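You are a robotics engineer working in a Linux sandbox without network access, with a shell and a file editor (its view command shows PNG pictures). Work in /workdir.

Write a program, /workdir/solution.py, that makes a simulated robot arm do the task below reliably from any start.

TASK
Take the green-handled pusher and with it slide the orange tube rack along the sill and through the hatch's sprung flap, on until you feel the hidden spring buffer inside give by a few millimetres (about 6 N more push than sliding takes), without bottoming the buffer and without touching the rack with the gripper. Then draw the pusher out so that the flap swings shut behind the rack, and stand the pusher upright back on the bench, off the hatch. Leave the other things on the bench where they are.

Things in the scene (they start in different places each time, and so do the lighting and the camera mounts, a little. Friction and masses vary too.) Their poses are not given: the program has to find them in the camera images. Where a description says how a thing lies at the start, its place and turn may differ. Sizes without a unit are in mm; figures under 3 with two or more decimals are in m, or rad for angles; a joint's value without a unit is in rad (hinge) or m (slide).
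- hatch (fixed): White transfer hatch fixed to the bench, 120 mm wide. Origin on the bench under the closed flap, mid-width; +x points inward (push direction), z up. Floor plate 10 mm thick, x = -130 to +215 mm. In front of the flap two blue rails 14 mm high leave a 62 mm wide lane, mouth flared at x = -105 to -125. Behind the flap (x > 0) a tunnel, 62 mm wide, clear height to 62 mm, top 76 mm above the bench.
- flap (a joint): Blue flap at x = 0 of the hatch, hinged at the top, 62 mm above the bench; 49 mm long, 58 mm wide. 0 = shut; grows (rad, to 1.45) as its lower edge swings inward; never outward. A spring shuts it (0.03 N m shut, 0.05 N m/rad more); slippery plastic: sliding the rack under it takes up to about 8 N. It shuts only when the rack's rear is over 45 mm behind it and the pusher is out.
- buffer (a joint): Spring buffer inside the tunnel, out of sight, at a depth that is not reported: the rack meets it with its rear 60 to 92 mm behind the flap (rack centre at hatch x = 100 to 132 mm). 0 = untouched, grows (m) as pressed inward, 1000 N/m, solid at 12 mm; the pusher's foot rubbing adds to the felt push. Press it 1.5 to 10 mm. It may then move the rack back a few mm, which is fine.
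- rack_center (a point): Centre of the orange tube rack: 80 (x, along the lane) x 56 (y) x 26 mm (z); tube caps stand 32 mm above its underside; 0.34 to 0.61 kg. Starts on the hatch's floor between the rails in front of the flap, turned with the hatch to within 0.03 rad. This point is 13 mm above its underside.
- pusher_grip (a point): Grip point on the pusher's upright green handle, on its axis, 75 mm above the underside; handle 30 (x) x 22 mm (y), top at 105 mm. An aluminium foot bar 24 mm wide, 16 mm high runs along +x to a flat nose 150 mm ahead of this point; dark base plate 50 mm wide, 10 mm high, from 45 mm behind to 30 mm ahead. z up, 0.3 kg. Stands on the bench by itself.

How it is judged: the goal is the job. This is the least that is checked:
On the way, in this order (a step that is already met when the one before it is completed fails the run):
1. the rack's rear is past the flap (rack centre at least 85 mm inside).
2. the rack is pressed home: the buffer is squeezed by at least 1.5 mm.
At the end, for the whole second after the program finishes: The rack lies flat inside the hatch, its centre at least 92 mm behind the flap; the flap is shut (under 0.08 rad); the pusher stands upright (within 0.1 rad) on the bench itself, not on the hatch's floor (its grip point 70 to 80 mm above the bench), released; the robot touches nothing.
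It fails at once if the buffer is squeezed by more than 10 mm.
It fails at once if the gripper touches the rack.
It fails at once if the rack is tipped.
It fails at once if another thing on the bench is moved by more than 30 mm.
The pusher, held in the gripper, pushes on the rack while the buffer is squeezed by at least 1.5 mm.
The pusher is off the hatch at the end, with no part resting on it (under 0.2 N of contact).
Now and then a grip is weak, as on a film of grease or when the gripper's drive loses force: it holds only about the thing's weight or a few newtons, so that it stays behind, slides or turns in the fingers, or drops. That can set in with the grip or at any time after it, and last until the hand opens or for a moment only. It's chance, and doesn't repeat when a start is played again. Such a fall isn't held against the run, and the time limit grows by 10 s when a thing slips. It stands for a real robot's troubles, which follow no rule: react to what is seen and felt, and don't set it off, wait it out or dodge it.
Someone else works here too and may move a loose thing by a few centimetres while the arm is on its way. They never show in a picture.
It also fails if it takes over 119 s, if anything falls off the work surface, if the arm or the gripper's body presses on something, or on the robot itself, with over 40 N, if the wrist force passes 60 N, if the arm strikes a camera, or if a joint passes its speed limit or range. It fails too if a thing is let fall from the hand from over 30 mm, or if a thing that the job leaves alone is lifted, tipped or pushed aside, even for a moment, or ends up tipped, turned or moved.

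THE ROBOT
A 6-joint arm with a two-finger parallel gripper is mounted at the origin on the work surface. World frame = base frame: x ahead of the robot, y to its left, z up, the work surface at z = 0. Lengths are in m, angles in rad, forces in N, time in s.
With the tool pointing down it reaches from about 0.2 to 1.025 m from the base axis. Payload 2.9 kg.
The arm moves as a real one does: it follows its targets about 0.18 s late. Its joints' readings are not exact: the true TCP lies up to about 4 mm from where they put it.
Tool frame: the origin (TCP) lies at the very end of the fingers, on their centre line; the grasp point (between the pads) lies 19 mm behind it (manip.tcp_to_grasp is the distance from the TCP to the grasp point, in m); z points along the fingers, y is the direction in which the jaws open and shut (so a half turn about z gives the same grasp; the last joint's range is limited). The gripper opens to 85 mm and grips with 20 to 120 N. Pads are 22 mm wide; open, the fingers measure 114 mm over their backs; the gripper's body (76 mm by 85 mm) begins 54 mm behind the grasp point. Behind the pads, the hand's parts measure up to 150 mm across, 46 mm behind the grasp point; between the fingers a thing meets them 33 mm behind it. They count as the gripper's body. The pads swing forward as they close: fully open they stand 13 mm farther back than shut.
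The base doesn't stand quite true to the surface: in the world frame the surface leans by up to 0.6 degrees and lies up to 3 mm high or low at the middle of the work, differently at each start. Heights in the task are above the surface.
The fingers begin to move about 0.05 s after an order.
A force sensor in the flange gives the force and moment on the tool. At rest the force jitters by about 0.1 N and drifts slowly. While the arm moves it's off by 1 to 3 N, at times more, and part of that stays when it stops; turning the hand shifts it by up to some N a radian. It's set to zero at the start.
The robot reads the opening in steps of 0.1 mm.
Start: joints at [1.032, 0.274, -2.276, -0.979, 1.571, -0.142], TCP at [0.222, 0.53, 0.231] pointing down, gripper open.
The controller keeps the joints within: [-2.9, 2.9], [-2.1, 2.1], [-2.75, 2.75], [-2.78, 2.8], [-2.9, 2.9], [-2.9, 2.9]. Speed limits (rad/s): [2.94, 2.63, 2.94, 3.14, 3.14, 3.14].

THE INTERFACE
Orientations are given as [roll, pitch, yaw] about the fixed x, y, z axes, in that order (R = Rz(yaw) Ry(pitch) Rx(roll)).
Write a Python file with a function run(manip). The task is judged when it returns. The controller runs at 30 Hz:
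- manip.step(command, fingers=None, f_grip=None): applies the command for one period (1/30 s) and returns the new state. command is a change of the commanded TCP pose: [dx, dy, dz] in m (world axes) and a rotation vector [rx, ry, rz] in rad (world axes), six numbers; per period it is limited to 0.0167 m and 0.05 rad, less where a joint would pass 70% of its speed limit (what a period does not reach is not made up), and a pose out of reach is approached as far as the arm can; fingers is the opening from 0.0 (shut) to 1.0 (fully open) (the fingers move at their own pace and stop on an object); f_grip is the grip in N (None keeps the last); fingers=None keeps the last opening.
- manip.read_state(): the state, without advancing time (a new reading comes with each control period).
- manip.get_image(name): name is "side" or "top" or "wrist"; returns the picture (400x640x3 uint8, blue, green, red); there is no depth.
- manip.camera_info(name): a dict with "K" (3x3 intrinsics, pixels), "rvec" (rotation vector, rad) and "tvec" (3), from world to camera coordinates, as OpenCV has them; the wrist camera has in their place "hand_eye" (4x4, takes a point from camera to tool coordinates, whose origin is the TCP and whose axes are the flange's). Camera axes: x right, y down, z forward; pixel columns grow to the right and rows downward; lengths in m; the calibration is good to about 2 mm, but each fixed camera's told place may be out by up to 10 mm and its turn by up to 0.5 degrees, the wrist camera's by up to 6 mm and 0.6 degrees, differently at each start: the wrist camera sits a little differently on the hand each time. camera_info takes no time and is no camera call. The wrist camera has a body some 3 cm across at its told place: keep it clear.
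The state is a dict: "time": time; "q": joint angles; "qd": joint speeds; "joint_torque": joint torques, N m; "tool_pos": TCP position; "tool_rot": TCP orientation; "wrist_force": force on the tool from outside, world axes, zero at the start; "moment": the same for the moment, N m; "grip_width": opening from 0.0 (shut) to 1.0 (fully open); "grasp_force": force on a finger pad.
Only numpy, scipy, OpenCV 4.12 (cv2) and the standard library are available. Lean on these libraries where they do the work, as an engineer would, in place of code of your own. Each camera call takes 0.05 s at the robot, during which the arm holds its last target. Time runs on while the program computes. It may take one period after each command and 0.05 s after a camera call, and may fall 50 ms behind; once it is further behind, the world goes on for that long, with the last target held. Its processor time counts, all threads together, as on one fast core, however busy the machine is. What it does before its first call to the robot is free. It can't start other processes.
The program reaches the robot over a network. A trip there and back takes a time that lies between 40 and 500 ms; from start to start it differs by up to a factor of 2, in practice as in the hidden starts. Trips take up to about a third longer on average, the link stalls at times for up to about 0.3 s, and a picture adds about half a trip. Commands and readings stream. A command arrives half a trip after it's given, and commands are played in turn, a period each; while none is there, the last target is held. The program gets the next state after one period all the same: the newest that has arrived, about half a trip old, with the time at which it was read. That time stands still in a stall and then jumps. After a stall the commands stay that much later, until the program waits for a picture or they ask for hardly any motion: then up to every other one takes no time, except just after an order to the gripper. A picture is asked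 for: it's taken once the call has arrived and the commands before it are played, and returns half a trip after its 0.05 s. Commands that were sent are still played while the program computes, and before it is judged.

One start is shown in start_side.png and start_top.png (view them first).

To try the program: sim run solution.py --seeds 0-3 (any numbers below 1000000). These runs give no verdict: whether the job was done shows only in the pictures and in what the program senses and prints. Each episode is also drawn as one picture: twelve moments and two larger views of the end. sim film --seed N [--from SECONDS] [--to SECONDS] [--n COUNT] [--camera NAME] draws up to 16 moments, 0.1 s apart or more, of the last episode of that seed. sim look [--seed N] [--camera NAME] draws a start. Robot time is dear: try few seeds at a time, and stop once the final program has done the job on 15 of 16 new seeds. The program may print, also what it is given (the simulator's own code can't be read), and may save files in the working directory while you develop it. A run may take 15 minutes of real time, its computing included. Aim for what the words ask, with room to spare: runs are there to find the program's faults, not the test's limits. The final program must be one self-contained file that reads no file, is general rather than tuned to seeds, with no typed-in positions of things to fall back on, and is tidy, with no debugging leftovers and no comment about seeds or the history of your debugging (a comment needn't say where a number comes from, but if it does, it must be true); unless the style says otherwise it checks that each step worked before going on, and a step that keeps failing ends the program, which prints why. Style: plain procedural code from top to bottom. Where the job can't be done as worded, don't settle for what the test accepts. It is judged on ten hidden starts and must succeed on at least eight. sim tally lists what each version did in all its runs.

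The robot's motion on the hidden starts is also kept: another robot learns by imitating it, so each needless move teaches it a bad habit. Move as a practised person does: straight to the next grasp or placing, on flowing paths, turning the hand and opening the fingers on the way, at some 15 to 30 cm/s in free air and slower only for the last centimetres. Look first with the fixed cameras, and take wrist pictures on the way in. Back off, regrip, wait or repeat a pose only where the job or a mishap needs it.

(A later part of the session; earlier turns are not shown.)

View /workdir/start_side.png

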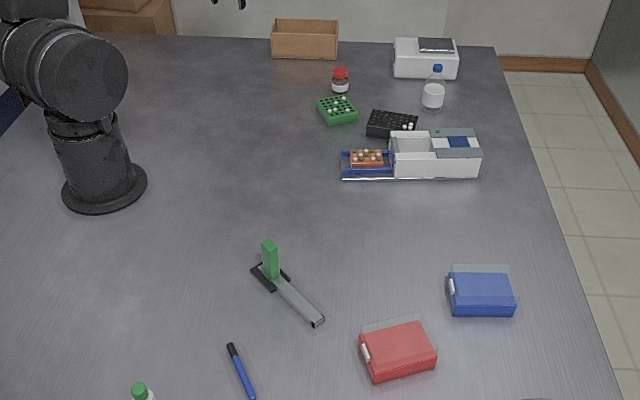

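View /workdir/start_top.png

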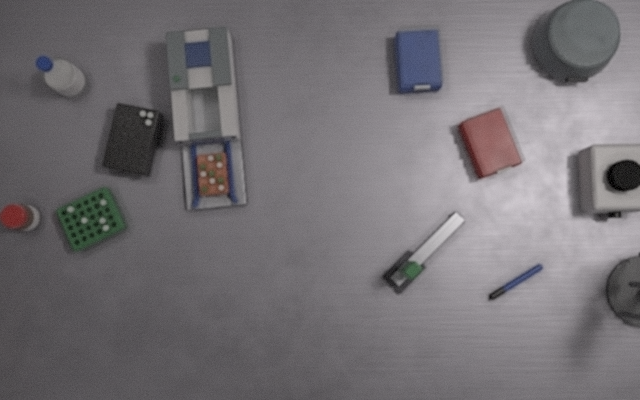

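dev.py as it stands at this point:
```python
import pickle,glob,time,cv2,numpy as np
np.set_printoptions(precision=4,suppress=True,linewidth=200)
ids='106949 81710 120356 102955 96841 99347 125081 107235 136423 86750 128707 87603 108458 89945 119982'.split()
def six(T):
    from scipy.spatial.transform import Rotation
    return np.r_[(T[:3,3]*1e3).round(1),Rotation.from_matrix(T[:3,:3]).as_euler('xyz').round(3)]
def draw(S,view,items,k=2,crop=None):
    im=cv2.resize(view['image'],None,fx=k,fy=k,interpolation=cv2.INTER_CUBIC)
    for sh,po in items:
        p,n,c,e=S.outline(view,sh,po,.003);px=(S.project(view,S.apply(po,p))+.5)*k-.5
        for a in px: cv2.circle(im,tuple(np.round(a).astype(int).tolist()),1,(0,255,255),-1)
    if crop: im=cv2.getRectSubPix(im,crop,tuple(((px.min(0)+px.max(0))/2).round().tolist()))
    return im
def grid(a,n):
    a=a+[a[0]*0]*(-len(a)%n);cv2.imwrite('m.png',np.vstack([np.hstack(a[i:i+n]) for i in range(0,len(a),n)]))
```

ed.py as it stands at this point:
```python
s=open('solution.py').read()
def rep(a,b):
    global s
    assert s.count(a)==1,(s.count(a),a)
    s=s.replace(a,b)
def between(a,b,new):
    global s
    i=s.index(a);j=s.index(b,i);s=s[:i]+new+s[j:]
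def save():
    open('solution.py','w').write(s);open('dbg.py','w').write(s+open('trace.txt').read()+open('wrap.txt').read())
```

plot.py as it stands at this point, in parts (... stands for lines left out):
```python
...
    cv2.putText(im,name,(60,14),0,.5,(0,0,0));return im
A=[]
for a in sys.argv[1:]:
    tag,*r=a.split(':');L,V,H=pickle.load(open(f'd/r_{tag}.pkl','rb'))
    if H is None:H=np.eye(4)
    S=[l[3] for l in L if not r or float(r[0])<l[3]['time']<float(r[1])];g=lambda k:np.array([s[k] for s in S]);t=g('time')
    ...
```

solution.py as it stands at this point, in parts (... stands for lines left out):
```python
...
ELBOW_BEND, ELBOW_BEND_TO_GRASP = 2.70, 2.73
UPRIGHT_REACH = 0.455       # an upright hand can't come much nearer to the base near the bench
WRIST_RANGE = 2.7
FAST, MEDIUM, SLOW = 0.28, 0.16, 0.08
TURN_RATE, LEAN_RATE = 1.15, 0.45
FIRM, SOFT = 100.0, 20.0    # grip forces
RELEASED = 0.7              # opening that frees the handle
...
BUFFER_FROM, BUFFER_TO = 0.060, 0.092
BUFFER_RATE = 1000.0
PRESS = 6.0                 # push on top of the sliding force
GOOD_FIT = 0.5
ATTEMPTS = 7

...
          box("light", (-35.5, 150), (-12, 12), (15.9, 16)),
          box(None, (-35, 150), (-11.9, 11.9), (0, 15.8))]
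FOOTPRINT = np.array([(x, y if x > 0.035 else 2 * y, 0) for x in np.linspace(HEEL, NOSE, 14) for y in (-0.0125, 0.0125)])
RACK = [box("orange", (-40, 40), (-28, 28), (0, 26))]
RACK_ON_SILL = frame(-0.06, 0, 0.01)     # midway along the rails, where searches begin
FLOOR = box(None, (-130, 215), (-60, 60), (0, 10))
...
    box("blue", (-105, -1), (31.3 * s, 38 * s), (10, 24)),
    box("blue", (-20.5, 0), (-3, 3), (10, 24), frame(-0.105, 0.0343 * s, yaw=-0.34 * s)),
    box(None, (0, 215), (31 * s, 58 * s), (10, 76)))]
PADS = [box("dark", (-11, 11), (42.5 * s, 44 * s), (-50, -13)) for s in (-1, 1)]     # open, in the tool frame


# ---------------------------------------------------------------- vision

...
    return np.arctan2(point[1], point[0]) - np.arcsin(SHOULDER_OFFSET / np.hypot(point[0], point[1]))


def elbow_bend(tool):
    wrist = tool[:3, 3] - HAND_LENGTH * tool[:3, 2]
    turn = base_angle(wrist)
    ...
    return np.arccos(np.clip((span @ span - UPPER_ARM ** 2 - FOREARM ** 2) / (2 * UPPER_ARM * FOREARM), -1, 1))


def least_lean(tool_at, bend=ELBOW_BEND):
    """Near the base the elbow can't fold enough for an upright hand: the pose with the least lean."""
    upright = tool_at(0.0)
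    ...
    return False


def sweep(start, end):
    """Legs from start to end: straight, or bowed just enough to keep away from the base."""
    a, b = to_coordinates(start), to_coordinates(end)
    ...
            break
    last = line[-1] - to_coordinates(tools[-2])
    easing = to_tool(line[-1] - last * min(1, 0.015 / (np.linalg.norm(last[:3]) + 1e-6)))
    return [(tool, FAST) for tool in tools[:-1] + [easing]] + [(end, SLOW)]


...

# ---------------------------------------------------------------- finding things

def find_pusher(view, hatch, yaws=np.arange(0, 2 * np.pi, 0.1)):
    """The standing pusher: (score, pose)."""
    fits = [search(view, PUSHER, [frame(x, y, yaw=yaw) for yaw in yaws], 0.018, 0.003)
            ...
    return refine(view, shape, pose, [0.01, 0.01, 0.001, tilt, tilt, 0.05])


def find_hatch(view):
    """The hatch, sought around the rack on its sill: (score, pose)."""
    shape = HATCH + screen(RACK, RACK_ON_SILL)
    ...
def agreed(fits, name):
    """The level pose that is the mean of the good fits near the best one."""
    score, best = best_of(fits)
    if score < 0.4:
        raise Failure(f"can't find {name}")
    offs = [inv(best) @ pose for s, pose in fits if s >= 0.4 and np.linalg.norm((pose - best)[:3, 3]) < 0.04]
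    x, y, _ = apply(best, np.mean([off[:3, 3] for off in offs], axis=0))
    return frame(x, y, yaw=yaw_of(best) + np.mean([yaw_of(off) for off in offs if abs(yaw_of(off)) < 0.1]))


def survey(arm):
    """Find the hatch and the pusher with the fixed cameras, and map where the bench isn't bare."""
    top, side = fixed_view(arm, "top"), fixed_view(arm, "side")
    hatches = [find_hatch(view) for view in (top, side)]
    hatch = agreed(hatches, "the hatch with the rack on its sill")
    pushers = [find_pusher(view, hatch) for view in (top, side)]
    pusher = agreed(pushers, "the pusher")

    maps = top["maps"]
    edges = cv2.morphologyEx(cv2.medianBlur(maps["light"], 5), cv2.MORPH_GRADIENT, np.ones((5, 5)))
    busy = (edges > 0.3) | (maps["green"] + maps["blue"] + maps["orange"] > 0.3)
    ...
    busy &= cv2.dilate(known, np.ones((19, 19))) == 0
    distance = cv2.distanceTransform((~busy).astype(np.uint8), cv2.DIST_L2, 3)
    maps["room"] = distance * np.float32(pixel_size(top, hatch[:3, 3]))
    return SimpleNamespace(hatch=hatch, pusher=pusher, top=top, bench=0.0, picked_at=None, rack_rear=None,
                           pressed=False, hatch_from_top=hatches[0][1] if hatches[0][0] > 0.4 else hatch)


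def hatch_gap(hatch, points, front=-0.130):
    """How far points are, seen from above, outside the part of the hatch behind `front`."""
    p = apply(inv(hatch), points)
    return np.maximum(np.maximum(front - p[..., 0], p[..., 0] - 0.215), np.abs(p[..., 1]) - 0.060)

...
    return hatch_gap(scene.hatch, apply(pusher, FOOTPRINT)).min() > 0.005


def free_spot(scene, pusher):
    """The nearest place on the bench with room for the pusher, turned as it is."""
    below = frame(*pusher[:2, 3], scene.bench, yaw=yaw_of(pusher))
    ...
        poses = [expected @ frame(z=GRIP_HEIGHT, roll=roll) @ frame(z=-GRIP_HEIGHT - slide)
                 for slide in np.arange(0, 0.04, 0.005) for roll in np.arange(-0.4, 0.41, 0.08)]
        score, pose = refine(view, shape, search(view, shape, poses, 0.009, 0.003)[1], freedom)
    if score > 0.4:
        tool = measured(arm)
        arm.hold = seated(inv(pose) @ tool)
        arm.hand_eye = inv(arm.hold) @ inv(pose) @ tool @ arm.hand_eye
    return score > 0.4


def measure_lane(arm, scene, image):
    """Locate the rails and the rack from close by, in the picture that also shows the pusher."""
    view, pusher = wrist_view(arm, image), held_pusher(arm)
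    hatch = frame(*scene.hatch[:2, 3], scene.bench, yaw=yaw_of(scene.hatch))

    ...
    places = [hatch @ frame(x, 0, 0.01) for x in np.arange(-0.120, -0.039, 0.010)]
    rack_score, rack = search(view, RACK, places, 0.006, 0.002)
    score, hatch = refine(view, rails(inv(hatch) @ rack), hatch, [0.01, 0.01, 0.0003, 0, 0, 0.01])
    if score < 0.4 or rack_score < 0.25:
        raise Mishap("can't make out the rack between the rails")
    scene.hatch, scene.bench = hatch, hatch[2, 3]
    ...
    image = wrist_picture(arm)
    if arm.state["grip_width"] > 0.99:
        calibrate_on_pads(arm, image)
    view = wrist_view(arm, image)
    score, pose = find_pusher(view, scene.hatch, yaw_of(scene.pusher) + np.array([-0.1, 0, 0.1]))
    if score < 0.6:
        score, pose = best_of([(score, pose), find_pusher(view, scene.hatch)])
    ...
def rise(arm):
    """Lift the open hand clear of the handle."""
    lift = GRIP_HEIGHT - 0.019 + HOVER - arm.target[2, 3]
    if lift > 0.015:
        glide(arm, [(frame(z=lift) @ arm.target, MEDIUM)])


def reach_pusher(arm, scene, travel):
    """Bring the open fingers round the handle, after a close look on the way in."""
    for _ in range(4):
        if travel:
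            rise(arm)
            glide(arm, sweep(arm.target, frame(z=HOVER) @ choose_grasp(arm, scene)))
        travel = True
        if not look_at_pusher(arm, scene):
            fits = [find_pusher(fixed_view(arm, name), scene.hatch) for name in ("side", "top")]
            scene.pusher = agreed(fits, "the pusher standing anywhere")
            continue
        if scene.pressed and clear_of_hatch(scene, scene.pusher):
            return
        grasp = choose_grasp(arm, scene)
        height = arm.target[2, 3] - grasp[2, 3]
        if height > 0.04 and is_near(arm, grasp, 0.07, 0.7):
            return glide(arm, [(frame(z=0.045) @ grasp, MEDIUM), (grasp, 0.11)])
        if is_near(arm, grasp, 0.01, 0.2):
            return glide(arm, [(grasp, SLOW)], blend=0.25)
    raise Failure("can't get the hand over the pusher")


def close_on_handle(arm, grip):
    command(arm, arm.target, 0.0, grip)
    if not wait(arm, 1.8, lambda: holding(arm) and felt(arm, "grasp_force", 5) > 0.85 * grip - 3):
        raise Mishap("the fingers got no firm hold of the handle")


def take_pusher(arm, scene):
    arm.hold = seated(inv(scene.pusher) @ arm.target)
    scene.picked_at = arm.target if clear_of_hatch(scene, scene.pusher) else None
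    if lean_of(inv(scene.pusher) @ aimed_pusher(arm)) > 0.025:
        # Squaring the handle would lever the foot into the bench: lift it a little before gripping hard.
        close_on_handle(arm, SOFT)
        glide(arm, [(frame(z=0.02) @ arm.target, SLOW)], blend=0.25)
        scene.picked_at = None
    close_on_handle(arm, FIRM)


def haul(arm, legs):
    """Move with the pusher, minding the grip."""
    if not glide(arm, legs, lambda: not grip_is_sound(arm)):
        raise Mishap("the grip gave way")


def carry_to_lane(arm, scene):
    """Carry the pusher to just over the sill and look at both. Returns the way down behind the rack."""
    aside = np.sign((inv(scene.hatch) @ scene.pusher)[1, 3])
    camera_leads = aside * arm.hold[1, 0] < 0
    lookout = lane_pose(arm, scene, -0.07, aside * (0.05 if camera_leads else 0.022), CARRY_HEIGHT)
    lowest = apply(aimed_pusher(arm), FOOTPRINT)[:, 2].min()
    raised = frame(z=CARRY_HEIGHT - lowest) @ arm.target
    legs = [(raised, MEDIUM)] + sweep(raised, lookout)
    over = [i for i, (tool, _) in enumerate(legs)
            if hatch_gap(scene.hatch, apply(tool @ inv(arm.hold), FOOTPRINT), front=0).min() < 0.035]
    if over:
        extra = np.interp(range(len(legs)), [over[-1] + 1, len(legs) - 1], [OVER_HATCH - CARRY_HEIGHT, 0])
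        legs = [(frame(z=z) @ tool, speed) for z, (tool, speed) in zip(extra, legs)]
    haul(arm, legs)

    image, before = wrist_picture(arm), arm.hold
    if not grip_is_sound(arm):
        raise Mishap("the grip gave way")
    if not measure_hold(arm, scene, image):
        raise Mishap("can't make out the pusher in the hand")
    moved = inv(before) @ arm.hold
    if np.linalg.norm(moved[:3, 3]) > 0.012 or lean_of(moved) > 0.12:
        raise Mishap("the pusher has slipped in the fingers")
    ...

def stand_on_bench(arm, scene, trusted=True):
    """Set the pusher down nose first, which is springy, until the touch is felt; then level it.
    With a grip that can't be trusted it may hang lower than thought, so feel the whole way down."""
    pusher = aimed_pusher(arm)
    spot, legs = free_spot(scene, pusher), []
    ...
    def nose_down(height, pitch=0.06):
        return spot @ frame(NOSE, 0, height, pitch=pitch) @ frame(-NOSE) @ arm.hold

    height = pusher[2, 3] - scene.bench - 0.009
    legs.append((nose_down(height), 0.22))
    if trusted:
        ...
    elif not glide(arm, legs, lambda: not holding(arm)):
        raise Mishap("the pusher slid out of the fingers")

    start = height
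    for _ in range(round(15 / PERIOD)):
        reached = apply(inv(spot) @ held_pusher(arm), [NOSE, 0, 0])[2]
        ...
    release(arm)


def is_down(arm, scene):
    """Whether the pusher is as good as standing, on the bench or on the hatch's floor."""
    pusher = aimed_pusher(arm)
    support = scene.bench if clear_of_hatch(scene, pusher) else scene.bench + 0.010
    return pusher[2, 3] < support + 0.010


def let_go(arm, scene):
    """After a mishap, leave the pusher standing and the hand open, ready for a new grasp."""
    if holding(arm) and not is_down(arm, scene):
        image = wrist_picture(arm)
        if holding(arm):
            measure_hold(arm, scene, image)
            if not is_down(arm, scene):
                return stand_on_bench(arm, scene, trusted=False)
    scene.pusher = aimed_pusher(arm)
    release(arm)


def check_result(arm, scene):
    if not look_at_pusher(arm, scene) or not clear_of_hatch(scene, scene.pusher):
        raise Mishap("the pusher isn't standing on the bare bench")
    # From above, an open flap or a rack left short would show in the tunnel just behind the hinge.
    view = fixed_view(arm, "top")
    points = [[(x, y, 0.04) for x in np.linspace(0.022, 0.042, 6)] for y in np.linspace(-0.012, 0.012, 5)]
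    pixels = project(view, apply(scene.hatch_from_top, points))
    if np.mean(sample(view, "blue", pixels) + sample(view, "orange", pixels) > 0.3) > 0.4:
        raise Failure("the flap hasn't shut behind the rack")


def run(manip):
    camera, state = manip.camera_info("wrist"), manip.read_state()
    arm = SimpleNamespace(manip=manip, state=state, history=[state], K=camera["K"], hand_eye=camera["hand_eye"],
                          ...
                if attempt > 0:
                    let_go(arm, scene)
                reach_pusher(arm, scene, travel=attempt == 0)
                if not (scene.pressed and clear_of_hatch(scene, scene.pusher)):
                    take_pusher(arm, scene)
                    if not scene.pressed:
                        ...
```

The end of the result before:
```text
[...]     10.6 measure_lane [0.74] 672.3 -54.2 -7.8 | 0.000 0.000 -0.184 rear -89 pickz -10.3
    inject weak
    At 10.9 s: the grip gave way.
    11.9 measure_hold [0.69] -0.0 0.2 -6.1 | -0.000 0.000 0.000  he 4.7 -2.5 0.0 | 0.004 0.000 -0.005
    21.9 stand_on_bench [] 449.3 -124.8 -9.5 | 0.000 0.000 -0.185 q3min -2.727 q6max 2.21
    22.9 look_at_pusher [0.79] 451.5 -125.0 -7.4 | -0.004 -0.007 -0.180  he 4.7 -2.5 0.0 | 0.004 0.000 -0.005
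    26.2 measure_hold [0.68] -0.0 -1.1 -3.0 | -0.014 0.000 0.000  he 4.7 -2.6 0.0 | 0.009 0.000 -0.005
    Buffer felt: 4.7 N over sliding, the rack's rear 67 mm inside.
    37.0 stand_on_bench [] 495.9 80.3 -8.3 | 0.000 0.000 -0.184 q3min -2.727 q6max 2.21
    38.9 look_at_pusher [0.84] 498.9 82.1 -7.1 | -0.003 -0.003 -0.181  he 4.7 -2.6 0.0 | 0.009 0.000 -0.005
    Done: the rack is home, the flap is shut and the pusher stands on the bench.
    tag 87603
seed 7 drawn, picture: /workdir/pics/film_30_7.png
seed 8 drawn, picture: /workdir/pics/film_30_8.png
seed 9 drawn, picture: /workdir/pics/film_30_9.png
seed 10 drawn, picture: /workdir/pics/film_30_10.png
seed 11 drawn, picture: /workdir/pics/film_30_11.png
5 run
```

```bash
cd /workdir; python3 -c "
from dev import *
a=pickle.load(open('d/r_136423.pkl','rb'))[1];b=pickle.load(open('d/r_128707.pkl','rb'))[1]
print([v[0] for v in a],[v[0] for v in b])
grid([v[1] for v in a[3:9]]+[b[i][1] for i in (4,5,6,8,14,15)],3)"; sim tally | tail -2
```

View /workdir/m.png

```text
['top', 'side', 'wrist', 'wrist', 'wrist', 'side', 'top', 'wrist', 'side', 'top'] ['top', 'side', 'wrist', 'wrist', 'wrist', 'wrist', 'side', 'top', 'wrist', 'side', 'top', 'wrist', 'side', 'top', 'wrist', 'wrist', 'top']
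version 7, inj.py: 5 runs, on seeds 7-11; peak wrist force 24 N, highest fall 50 mm, largest shift of a thing to be left alone 0 mm
The program as it stands hasn't run.
```

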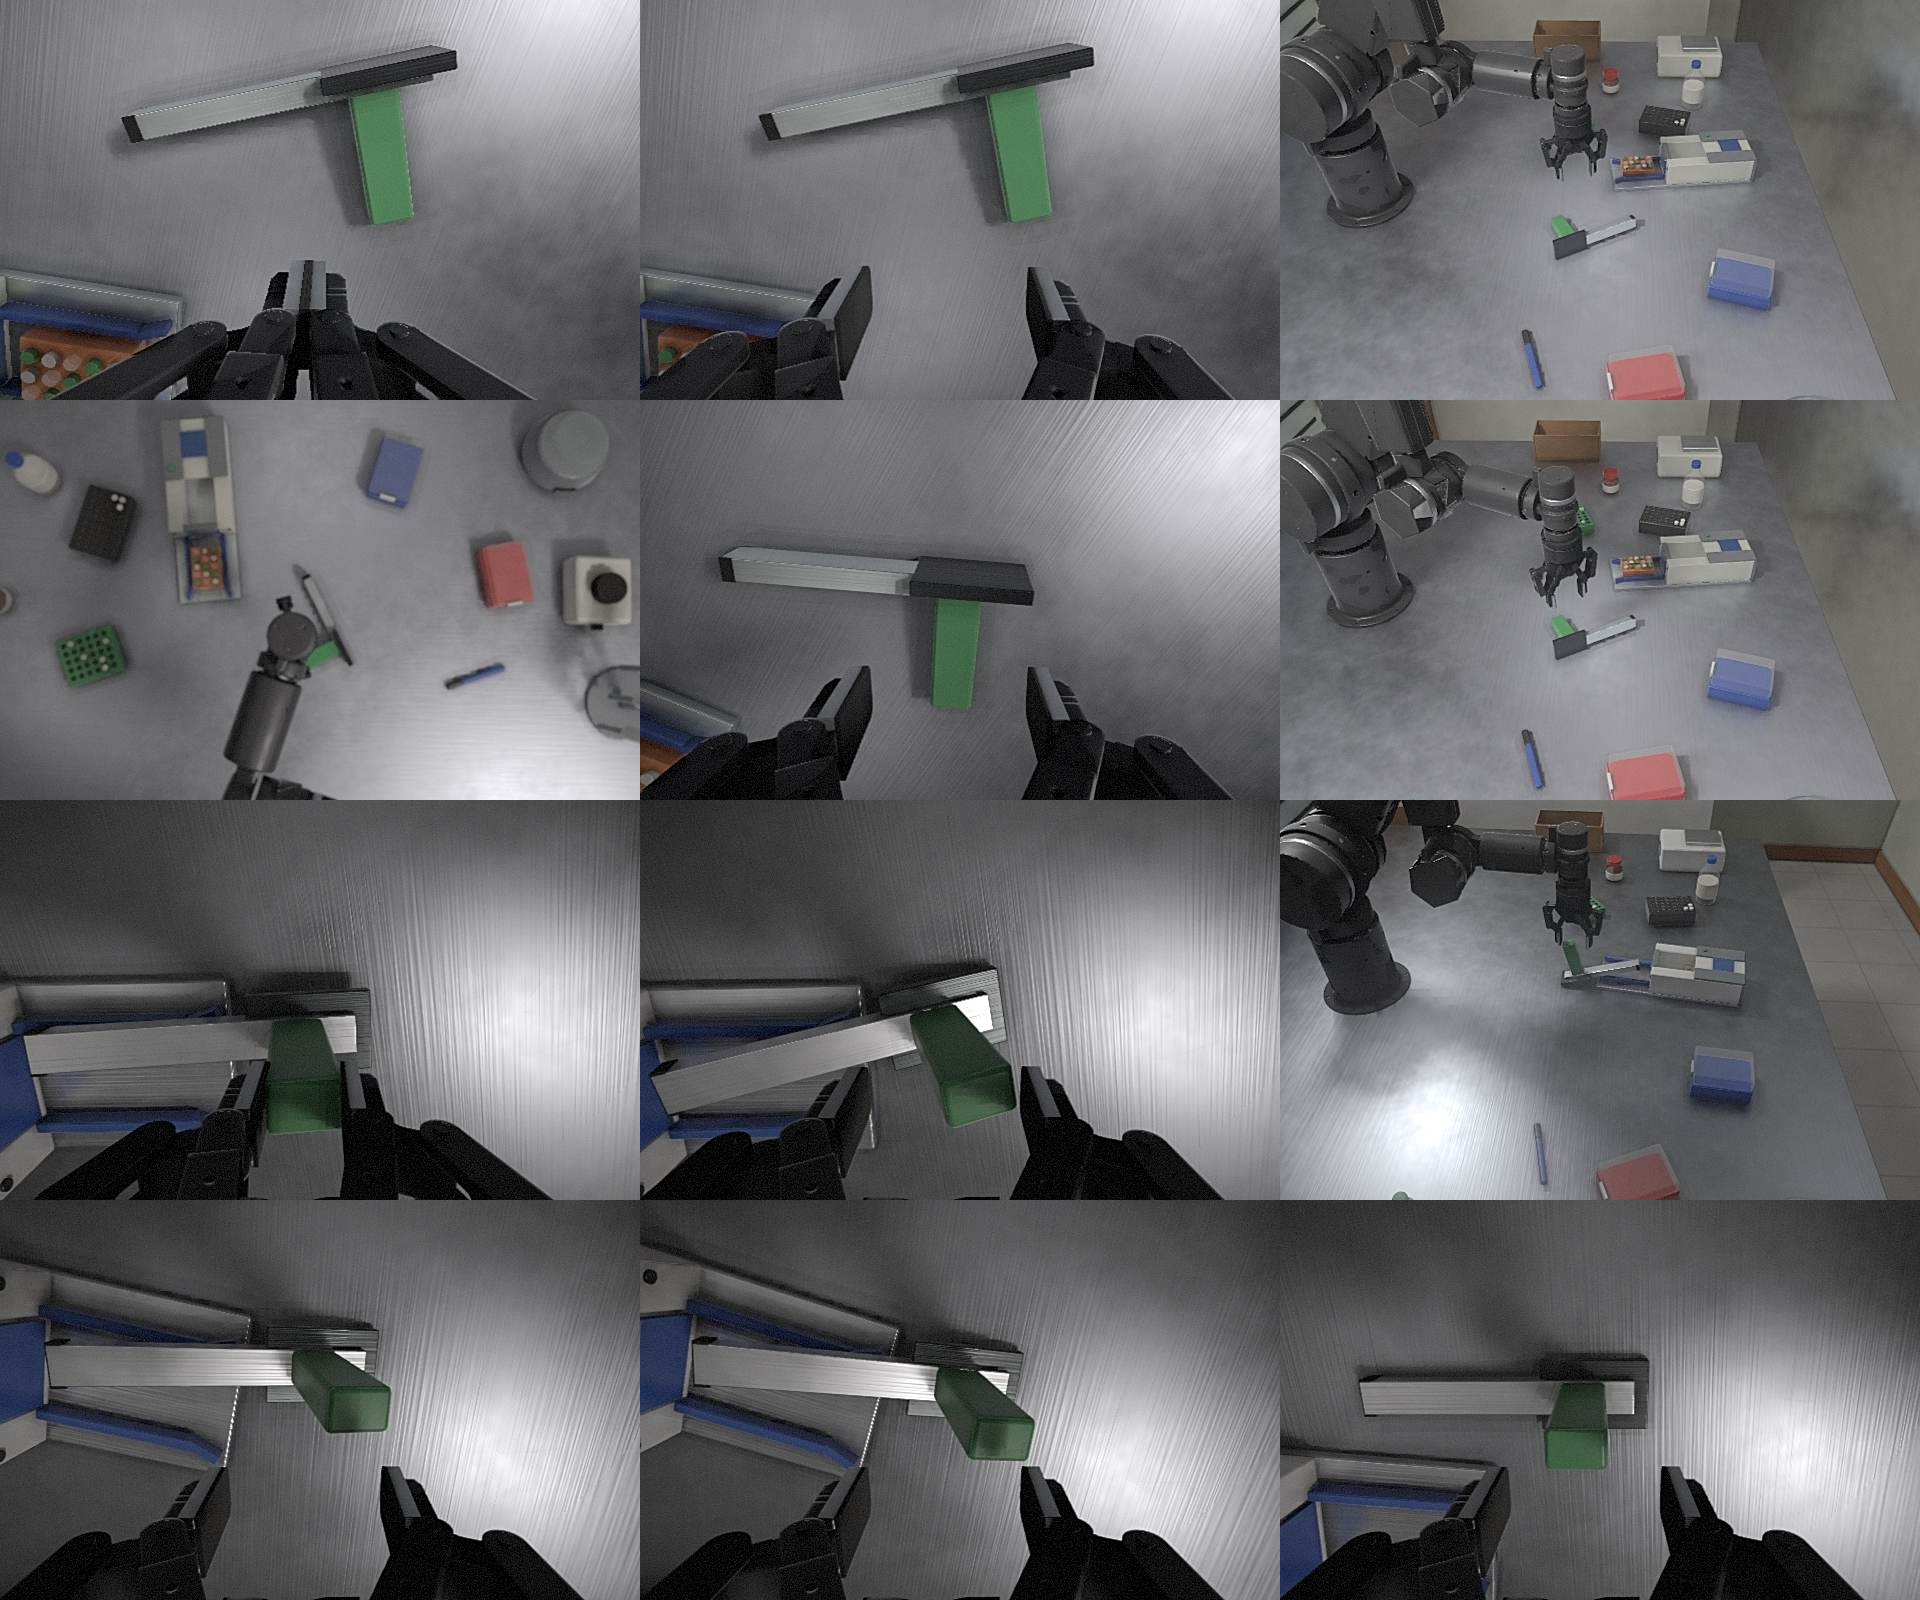

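```bash
cd /workdir; python3 - <<'E'
from ed import *
rep('''RACK = [box''','''STANDING = [frame()]
LYING = [frame(z=0.0262, roll=s * 1.717) for s in (-1, 1)]     # on the edges of base plate and handle
ON_HATCH = [frame(z=0.01)] + [frame(HEEL, pitch=-up) @ frame(-HEEL) for up in (0.08, 0.16, 0.24)]
RACK = [box''')
between("def find_pusher","def find_hatch",'''def fit_pusher(view, scene, handle, stance, yaws):
    """Fit the pusher, resting in a given way, around a green patch: (score, pose)."""
    middle = apply(stance, [0, 0, 0.067])
    x, y, _ = at_height(view, project(view, handle), middle[2])
    centred = frame(*-middle[:2], scene.bench) @ stance
    score, pose = search(view, PUSHER, [frame(x, y, yaw=yaw) @ centred for yaw in yaws], 0.018, 0.003)
    if score < 0.25:
        return score, pose
    shape = PUSHER + screen(HATCH, inv(pose) @ scene.hatch)
    poses = [pose @ inv(stance) @ frame(yaw=yaw) @ stance for yaw in np.linspace(-0.1, 0.1, 11)]
    pose = search(view, shape, poses, 0.0045, 0.0015)[1]
    if clear_of_hatch(scene, pose):
        return refine(view, shape, pose, np.r_[0.01, np.abs(stance[1:3, 1:3]) @ [0.01, 0.001], 0.003,
                                               np.abs(stance[1:3, 1:3]) @ [0.003, 0.05]])
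    poses = [pose @ frame(z=0.067, roll=roll) @ frame(z=-0.067) for roll in np.linspace(-0.2, 0.2, 9)]
    return refine(view, shape, search(view, shape, poses, 0.008, 0.002)[1], [0.01, 0.01, 0.002, 0.04, 0.04, 0.05])


def find_pusher(view, scene, yaw=None):
    """The pusher as (score, pose): first as it is expected, then turned any way, then fallen or propped."""
    handles = blobs(view, "green", 0.067, 4e-4, 5e-3)
    any_yaw = np.arange(0, 2 * np.pi, 0.1)
    rounds = [] if yaw is None else [(handles, STANDING, yaw + np.array([-0.1, 0, 0.1]))]
    rounds += [(handles, STANDING, any_yaw), (handles, LYING, any_yaw),
               ([h for h in handles if hatch_gap(scene.hatch, h) < NOSE], ON_HATCH, any_yaw)]
    fits = []
    for patches, stances, yaws in rounds:
        fits += [fit_pusher(view, scene, patch, stance, yaws) for patch in patches for stance in stances]
        if best_of(fits)[0] > 0.6:
            break
    return best_of(fits)


''')
rep('''    pushers = [find_pusher(view, hatch) for view in (top, side)]
    pusher = agreed(pushers, "the pusher")

    maps = top["maps"]''','''    scene = SimpleNamespace(hatch=hatch, hatch_from_top=hatches[0][1] if hatches[0][0] > FAIR_FIT else hatch,
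                            top=top, bench=0.0, picked_at=None, rack_rear=None, pressed=False)
    scene.pusher = agreed([find_pusher(view, scene) for view in (top, side)], "the pusher")
    map_room(top, hatch, scene.pusher)
    return scene


def map_room(top, hatch, pusher):
    """Add to the top view a map of the distance to the nearest other thing on the bench."""
    maps = top["maps"]''')
between("    return SimpleNamespace(hatch=hatch, pusher=pusher","\n\ndef hatch_gap","")
rep("with the fixed cameras, and map where the bench isn't bare.","with the fixed cameras.")
rep("GOOD_FIT = 0.5","FAIR_FIT, GOOD_FIT = 0.42, 0.5")
rep("    if score < 0.4:\n        raise Failure","    if score < FAIR_FIT:\n        raise Failure");rep("if s >= 0.4 and","if s >= FAIR_FIT and");rep("if score < 0.4 or rack","if score < FAIR_FIT or rack")
between("    if score > 0.4:\n        tool","\n\ndef measure_lane",'''    if score < FAIR_FIT:
        return False
    seen = inv(pose) @ measured(arm)
    arm.hold = seated(seen)
    correction = inv(arm.hold) @ seen
    if scene.rack_rear is None and grip_is_sound(arm) and Rotation.from_matrix(correction[:3, :3]).magnitude() < 0.03:
        arm.hand_eye = correction @ arm.hand_eye
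    return True
''')
between("    view = wrist_view(arm, image)\n    score, pose = find_pusher","def rise",'''    score, pose = find_pusher(wrist_view(arm, image), scene, yaw_of(scene.pusher))
    if score < FAIR_FIT:
        return False
    scene.pusher = pose
    if arm.hold is None:
        scene.bench = pose[2, 3]
    return True


''')
rep("if lift > 0.015:","if lift > 0.008:")
between("def reach_pusher","def close_on_handle",'''def reach_pusher(arm, scene, travel):
    """Bring the open fingers round the handle, after a close look on the way in."""
    for _ in range(6):
        if travel:
            rise(arm)
            glide(arm, sweep(arm.target, frame(z=HOVER) @ choose_grasp(arm, scene), FAST))
        travel = True
        if not look_at_pusher(arm, scene):
            score, scene.pusher = best_of([find_pusher(fixed_view(arm, name), scene) for name in ("side", "top")])
            if score < 0.35:
                raise Failure("can't find the pusher")
            continue
        if is_put_away(scene):
            return
        grasp = choose_grasp(arm, scene)
        if lean_of(scene.pusher) > 1.0:
            if is_near(arm, grasp, 0.12, 1.0):
                stand_up_pusher(arm, scene)
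        elif is_near(arm, grasp, 0.01, 0.2) and arm.target[2, 3] < grasp[2, 3] + 0.055:
            glide(arm, [(grasp, SLOW)], blend=0.25)
            return
        elif is_near(arm, grasp, 0.07, 0.7) and arm.target[2, 3] >= grasp[2, 3] + 0.055:
            glide(arm, [(frame(z=0.047) @ grasp, MEDIUM), (grasp, 0.11)])
            return
    raise Failure("can't get the hand over the pusher")


def hand_is_clear(scene, tool):
    """Whether a slanting hand stays off the hatch and the other things."""
    points = apply(tool, HAND)
    ground = np.where(hatch_gap(scene.hatch, points) < 0.012, 0.052, 0.0)
    ground[sample(scene.top, "room", project(scene.top, points[None]))[0] < 0.01] = 0.07
    ground[hatch_gap(scene.hatch, points, front=0) < 0.012] = 0.095
    return (points[:, 2] > ground - 0.005).all()


def plan_standing_up(arm, scene):
    """A slanting grasp on the fallen pusher's handle, and the legs that turn it upright over a free spot."""
    lying, plans = scene.pusher, []
    roll = np.arctan2(lying[2, 1], lying[2, 2])
    for turn in (0, 0.5, -0.5, 1.0, -1.0, 1.5, -1.5):
        spot = free_spot(scene, frame(*apply(lying, [0, 0, GRIP_HEIGHT]), yaw=yaw_of(lying) + turn))
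        for slant, side in [(slant, side) for slant in (0.8, 0.6, 0.4) for side in (1, -1)]:
            hold = frame(z=GRIP_HEIGHT, roll=np.sign(roll) * slant - roll) @ frame(roll=np.pi, yaw=side * np.pi / 2)
            grasp = lying @ hold
            raised, upright = frame(z=0.115) @ grasp, frame(z=0.055) @ spot @ hold
            path = [to_tool(c) for c in np.linspace(to_coordinates(raised), to_coordinates(upright), 8)]
            if all(within_reach(tool) and hand_is_clear(scene, tool) for tool in [grasp, spot @ hold] + path):
                turning = abs(to_coordinates(grasp)[5] - to_coordinates(arm.target)[5])
                plans.append((3 * slant - abs(turn) - turning, (grasp, [(raised, MEDIUM), (upright, MEDIUM)])))
    if not plans:
        raise Failure("the pusher has fallen over where the hand can't stand it up")
    return best_of(plans)[1]


def stand_up_pusher(arm, scene):
    print("The pusher has fallen over: standing it up.")
    grasp, legs = plan_standing_up(arm, scene)
    glide(arm, [(legs[0][0], MEDIUM), (frame(z=0.02) @ grasp, MEDIUM), (grasp, 0.04)])
    arm.hold = inv(scene.pusher) @ grasp
    close_on_handle(arm, FIRM)
    haul(arm, legs)
    stand_on_bench(arm, scene)


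''')
rep("def free_spot",'''def is_put_away(scene):
    return scene.pressed and lean_of(scene.pusher) < 0.08 and clear_of_hatch(scene, scene.pusher)


def free_spot''')
rep("if not (scene.pressed and clear_of_hatch(scene, scene.pusher)):","if not is_put_away(scene):")
rep("or not clear_of_hatch(scene, scene.pusher):","or not is_put_away(scene):")
rep("     # open, in the tool frame",'''     # open, in the tool frame
HAND = MM * np.array([(i * x, j * y, z) for x, y, z in ((11, 45, -5), (20, 75, -65), (38, 43, -73), (90, 20, -130))
                      for i in (-1, 0, 1) for j in (-1, 0, 1)])     # fingers, knuckles, body and camera''')
between("def elbow_bend","def least_lean",'''def joint_angles(tool):
    """Shoulder, elbow bend, first wrist joint and last joint for a tool pose, and that wrist joint's height."""
    wrist = tool[:3, 3] - HAND_LENGTH * tool[:3, 2]
    turn = base_angle(wrist)
    plane = np.array([[np.cos(turn), np.sin(turn), 0], [0, 0, 1]])
    out, up = plane @ tool[:3, 2]
    link = np.array([-up, out]) / np.hypot(out, up)
    span = plane @ wrist - WRIST_LINK * link - [0, SHOULDER_HEIGHT]
    bend = np.arccos(np.clip((span @ span - UPPER_ARM ** 2 - FOREARM ** 2) / (2 * UPPER_ARM * FOREARM), -1, 1))
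    shoulder = np.arctan2(*span) - np.arctan2(FOREARM * np.sin(bend), UPPER_ARM + FOREARM * np.cos(bend))
    along, across, _ = link @ plane @ tool[:3, :3]
    return shoulder, bend, np.arctan2(*link) - shoulder - bend, np.arctan2(-across, along), span[1] + SHOULDER_HEIGHT


def elbow_bend(tool):
    return joint_angles(tool)[1]


def within_reach(tool):
    *angles, height = joint_angles(tool)
    return height > 0.13 and (np.abs(angles) < [2.0, ELBOW_BEND_TO_GRASP, WRIST_RANGE, WRIST_RANGE]).all()


''')
rep("def sweep(start, end):","def sweep(start, end, speed):");rep("[(tool, FAST) for tool in tools[:-1]","[(tool, speed) for tool in tools[:-1]")
rep("sweep(raised, lookout)","sweep(raised, lookout, LOADED)");rep("FAST, MEDIUM, SLOW = 0.28, 0.16, 0.08","FAST, LOADED, MEDIUM, SLOW = 0.28, 0.22, 0.16, 0.08")
between("    height = pusher[2, 3] - scene.bench - 0.009","    start = height",'''    height = 0.008 if trusted else min(0.028, pusher[2, 3] - scene.bench - 0.007)
    legs += [(nose_down(pusher[2, 3] - scene.bench - 0.007), LOADED if trusted else MEDIUM), (nose_down(height), 0.1)]
    if trusted:
        haul(arm, legs)
    elif not glide(arm, legs, lambda: not holding(arm)):
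        raise Mishap("the pusher slid out of the fingers")

''')
rep("so feel the whole way down.","so start feeling higher up.")
between("def is_down","def check_result",'''def is_down(arm, scene):
    """Whether the pusher is as good as resting on the bench or on the hatch's floor."""
    pusher = aimed_pusher(arm)
    support = scene.bench if clear_of_hatch(scene, pusher) else scene.bench + 0.010
    return apply(pusher, [(0, -0.025, 0), (0, 0.025, 0)])[:, 2].min() < support + 0.010


def lay_back_down(arm, scene):
    """Lower a pusher that the hand was standing up until it is just over the bench, as it hangs."""
    corners = np.vstack([FOOTPRINT, [(0, -0.011, 0.105), (0, 0.011, 0.105)]])
    drop = apply(aimed_pusher(arm), corners)[:, 2].min() - scene.bench - 0.015
    glide(arm, [(frame(z=-max(drop, 0)) @ arm.target, 0.03)], lambda: not holding(arm) or touched_down(arm, np.eye(4)))


def let_go(arm, scene):
    """After a mishap, leave the pusher at rest and the hand open, ready for a new grasp."""
    if holding(arm) and not is_down(arm, scene):
        if lean_of(aimed_pusher(arm)) > 0.5:
            lay_back_down(arm, scene)
        else:
            image = wrist_picture(arm)
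            if holding(arm):
                measure_hold(arm, scene, image)
                if not is_down(arm, scene):
                    stand_on_bench(arm, scene, trusted=False)
                    return
    scene.pusher = aimed_pusher(arm)
    release(arm)


''')
rep("        if travel:\n","        if travel or arm.target[2, 2] > -0.9:\n")
rep("TURN_RATE, LEAN_RATE = 1.15, 0.45","TURN_RATE, LEAN_RATE = 1.15, 0.55")
save()
E
cat > t7.py <<'E'
from dev import *
import solution as S
from solution import *
A=[]
for tag,idx,hh,H in(('136423',(2,4,5,6,7,8,9),frame(.0013,.0017,.0034,yaw=-.008),frame(.7116,.1,yaw=.107)),('128707',(5,6,7,8,11,14,15),frame(.0033,.003,-.0004,-.012,0,.004),frame(.6833,.0681,-.0037,yaw=-.143)),('86750',(4,),frame(-.0002,-.0028,.0035),frame(.6628,.0776,-.0045,yaw=.11))):
    V=pickle.load(open(f'd/r_{tag}.pkl','rb'))[1]
    it=iter(V);m=SimpleNamespace(get_image=lambda n:next(it)[1],camera_info=lambda n:V[0 if n=='top' else 1][3])
    sc=survey(SimpleNamespace(manip=m));sc.hatch=H;sc.bench=-.004
    for i in idx:
        n,im,s,c,_=V[i];T=frame(*s['tool_pos'],*s['tool_rot']);t=time.process_time()
        v=make_view(im,c['K'],inv(T@hh@c['hand_eye']) if n=='wrist' else nudge(np.r_[c['tvec'],c['rvec']]));v['image']=im
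        sco,P=find_pusher(v,sc);print(tag,i,n,round(sco,2),six(P),round(time.process_time()-t,2),abs(np.array(joint_angles(T)[:4])-s['q'][[1,2,3,5]]*[1,-1,1,1]).max().round(4))
        if sco>0:A.append(draw(S,v,[(PUSHER,P)],1 if n=='wrist' else 3,(480,300)))
        if lean_of(P)>1 and n=='wrist':
            sc.pusher=P;g,l=plan_standing_up(SimpleNamespace(target=T),sc);print('   ',to_coordinates(g),to_coordinates(l[1][0]),apply(g,HAND)[:,2].min())
grid(A,4)
E
OMP_NUM_THREADS=1 python3 t7.py
```

View /workdir/m.png

```text
136423 2 wrist 0.73 [ 539.3   -363.6     -6.       0.004    0.003    0.705] 0.2 0.0003
136423 4 wrist 0.68 [ 504.8   -164.3     20.2     -1.712    0.008    0.493] 0.54 0.0004
    [ 0.4672 -0.0945  0.009  -0.3561 -0.1823 -1.0762] [ 0.4672 -0.0945  0.131   1.1559  0.6209 -1.0779] 0.008919191402646687
136423 5 side 0.66 [ 504.3   -174.6     19.4     -1.717    0.018    0.43 ] 0.39 0.0004
136423 6 top 0.55 [ 505.1   -169.7     21.3     -1.715   -0.001    0.455] 1.05 0.0004
136423 7 wrist 0.64 [ 502.9   -163.4     16.5     -1.706    0.013    0.49 ] 0.58 0.0004
    [ 0.4655 -0.0935  0.0058 -0.3586 -0.1776 -1.078 ] [ 0.4655 -0.0935  0.131   1.1522  0.6149 -1.0806] 0.005507295090865649
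136423 8 side 0.67 [ 504.3   -174.5     19.3     -1.717    0.016    0.428] 0.75 0.0004
136423 9 top 0.43 [461.9   -96.6     6.9    -0.003  -0.24    2.606] 0.99 0.0004
128707 5 wrist 0.4 [503.8    56.7     3.1     0.055  -0.129   0.059] 1.48 0.0004
128707 6 side 0.59 [502.2    78.1     7.5     0.098  -0.211   0.063] 1.3 0.0004
128707 7 top 0.0 [0. 0. 0. 0. 0. 0.] 0.01 0.0004
128707 8 wrist 0.39 [505.4    54.6     3.3     0.     -0.249   0.025] 1.48 0.0004
128707 11 wrist 0.44 [504.1    54.2     3.4    -0.     -0.245   0.025] 1.43 0.0004
128707 14 wrist 0.48 [504.9    54.6     3.6    -0.002  -0.248   0.023] 1.43 0.0004
128707 15 wrist 0.78 [480.    -28.1    -3.      0.003   0.005  -0.043] 0.21 0.0004
86750 4 wrist 0.6 [574.6    67.8     3.2    -0.007   0.011   0.11 ] 0.24 0.0003
```

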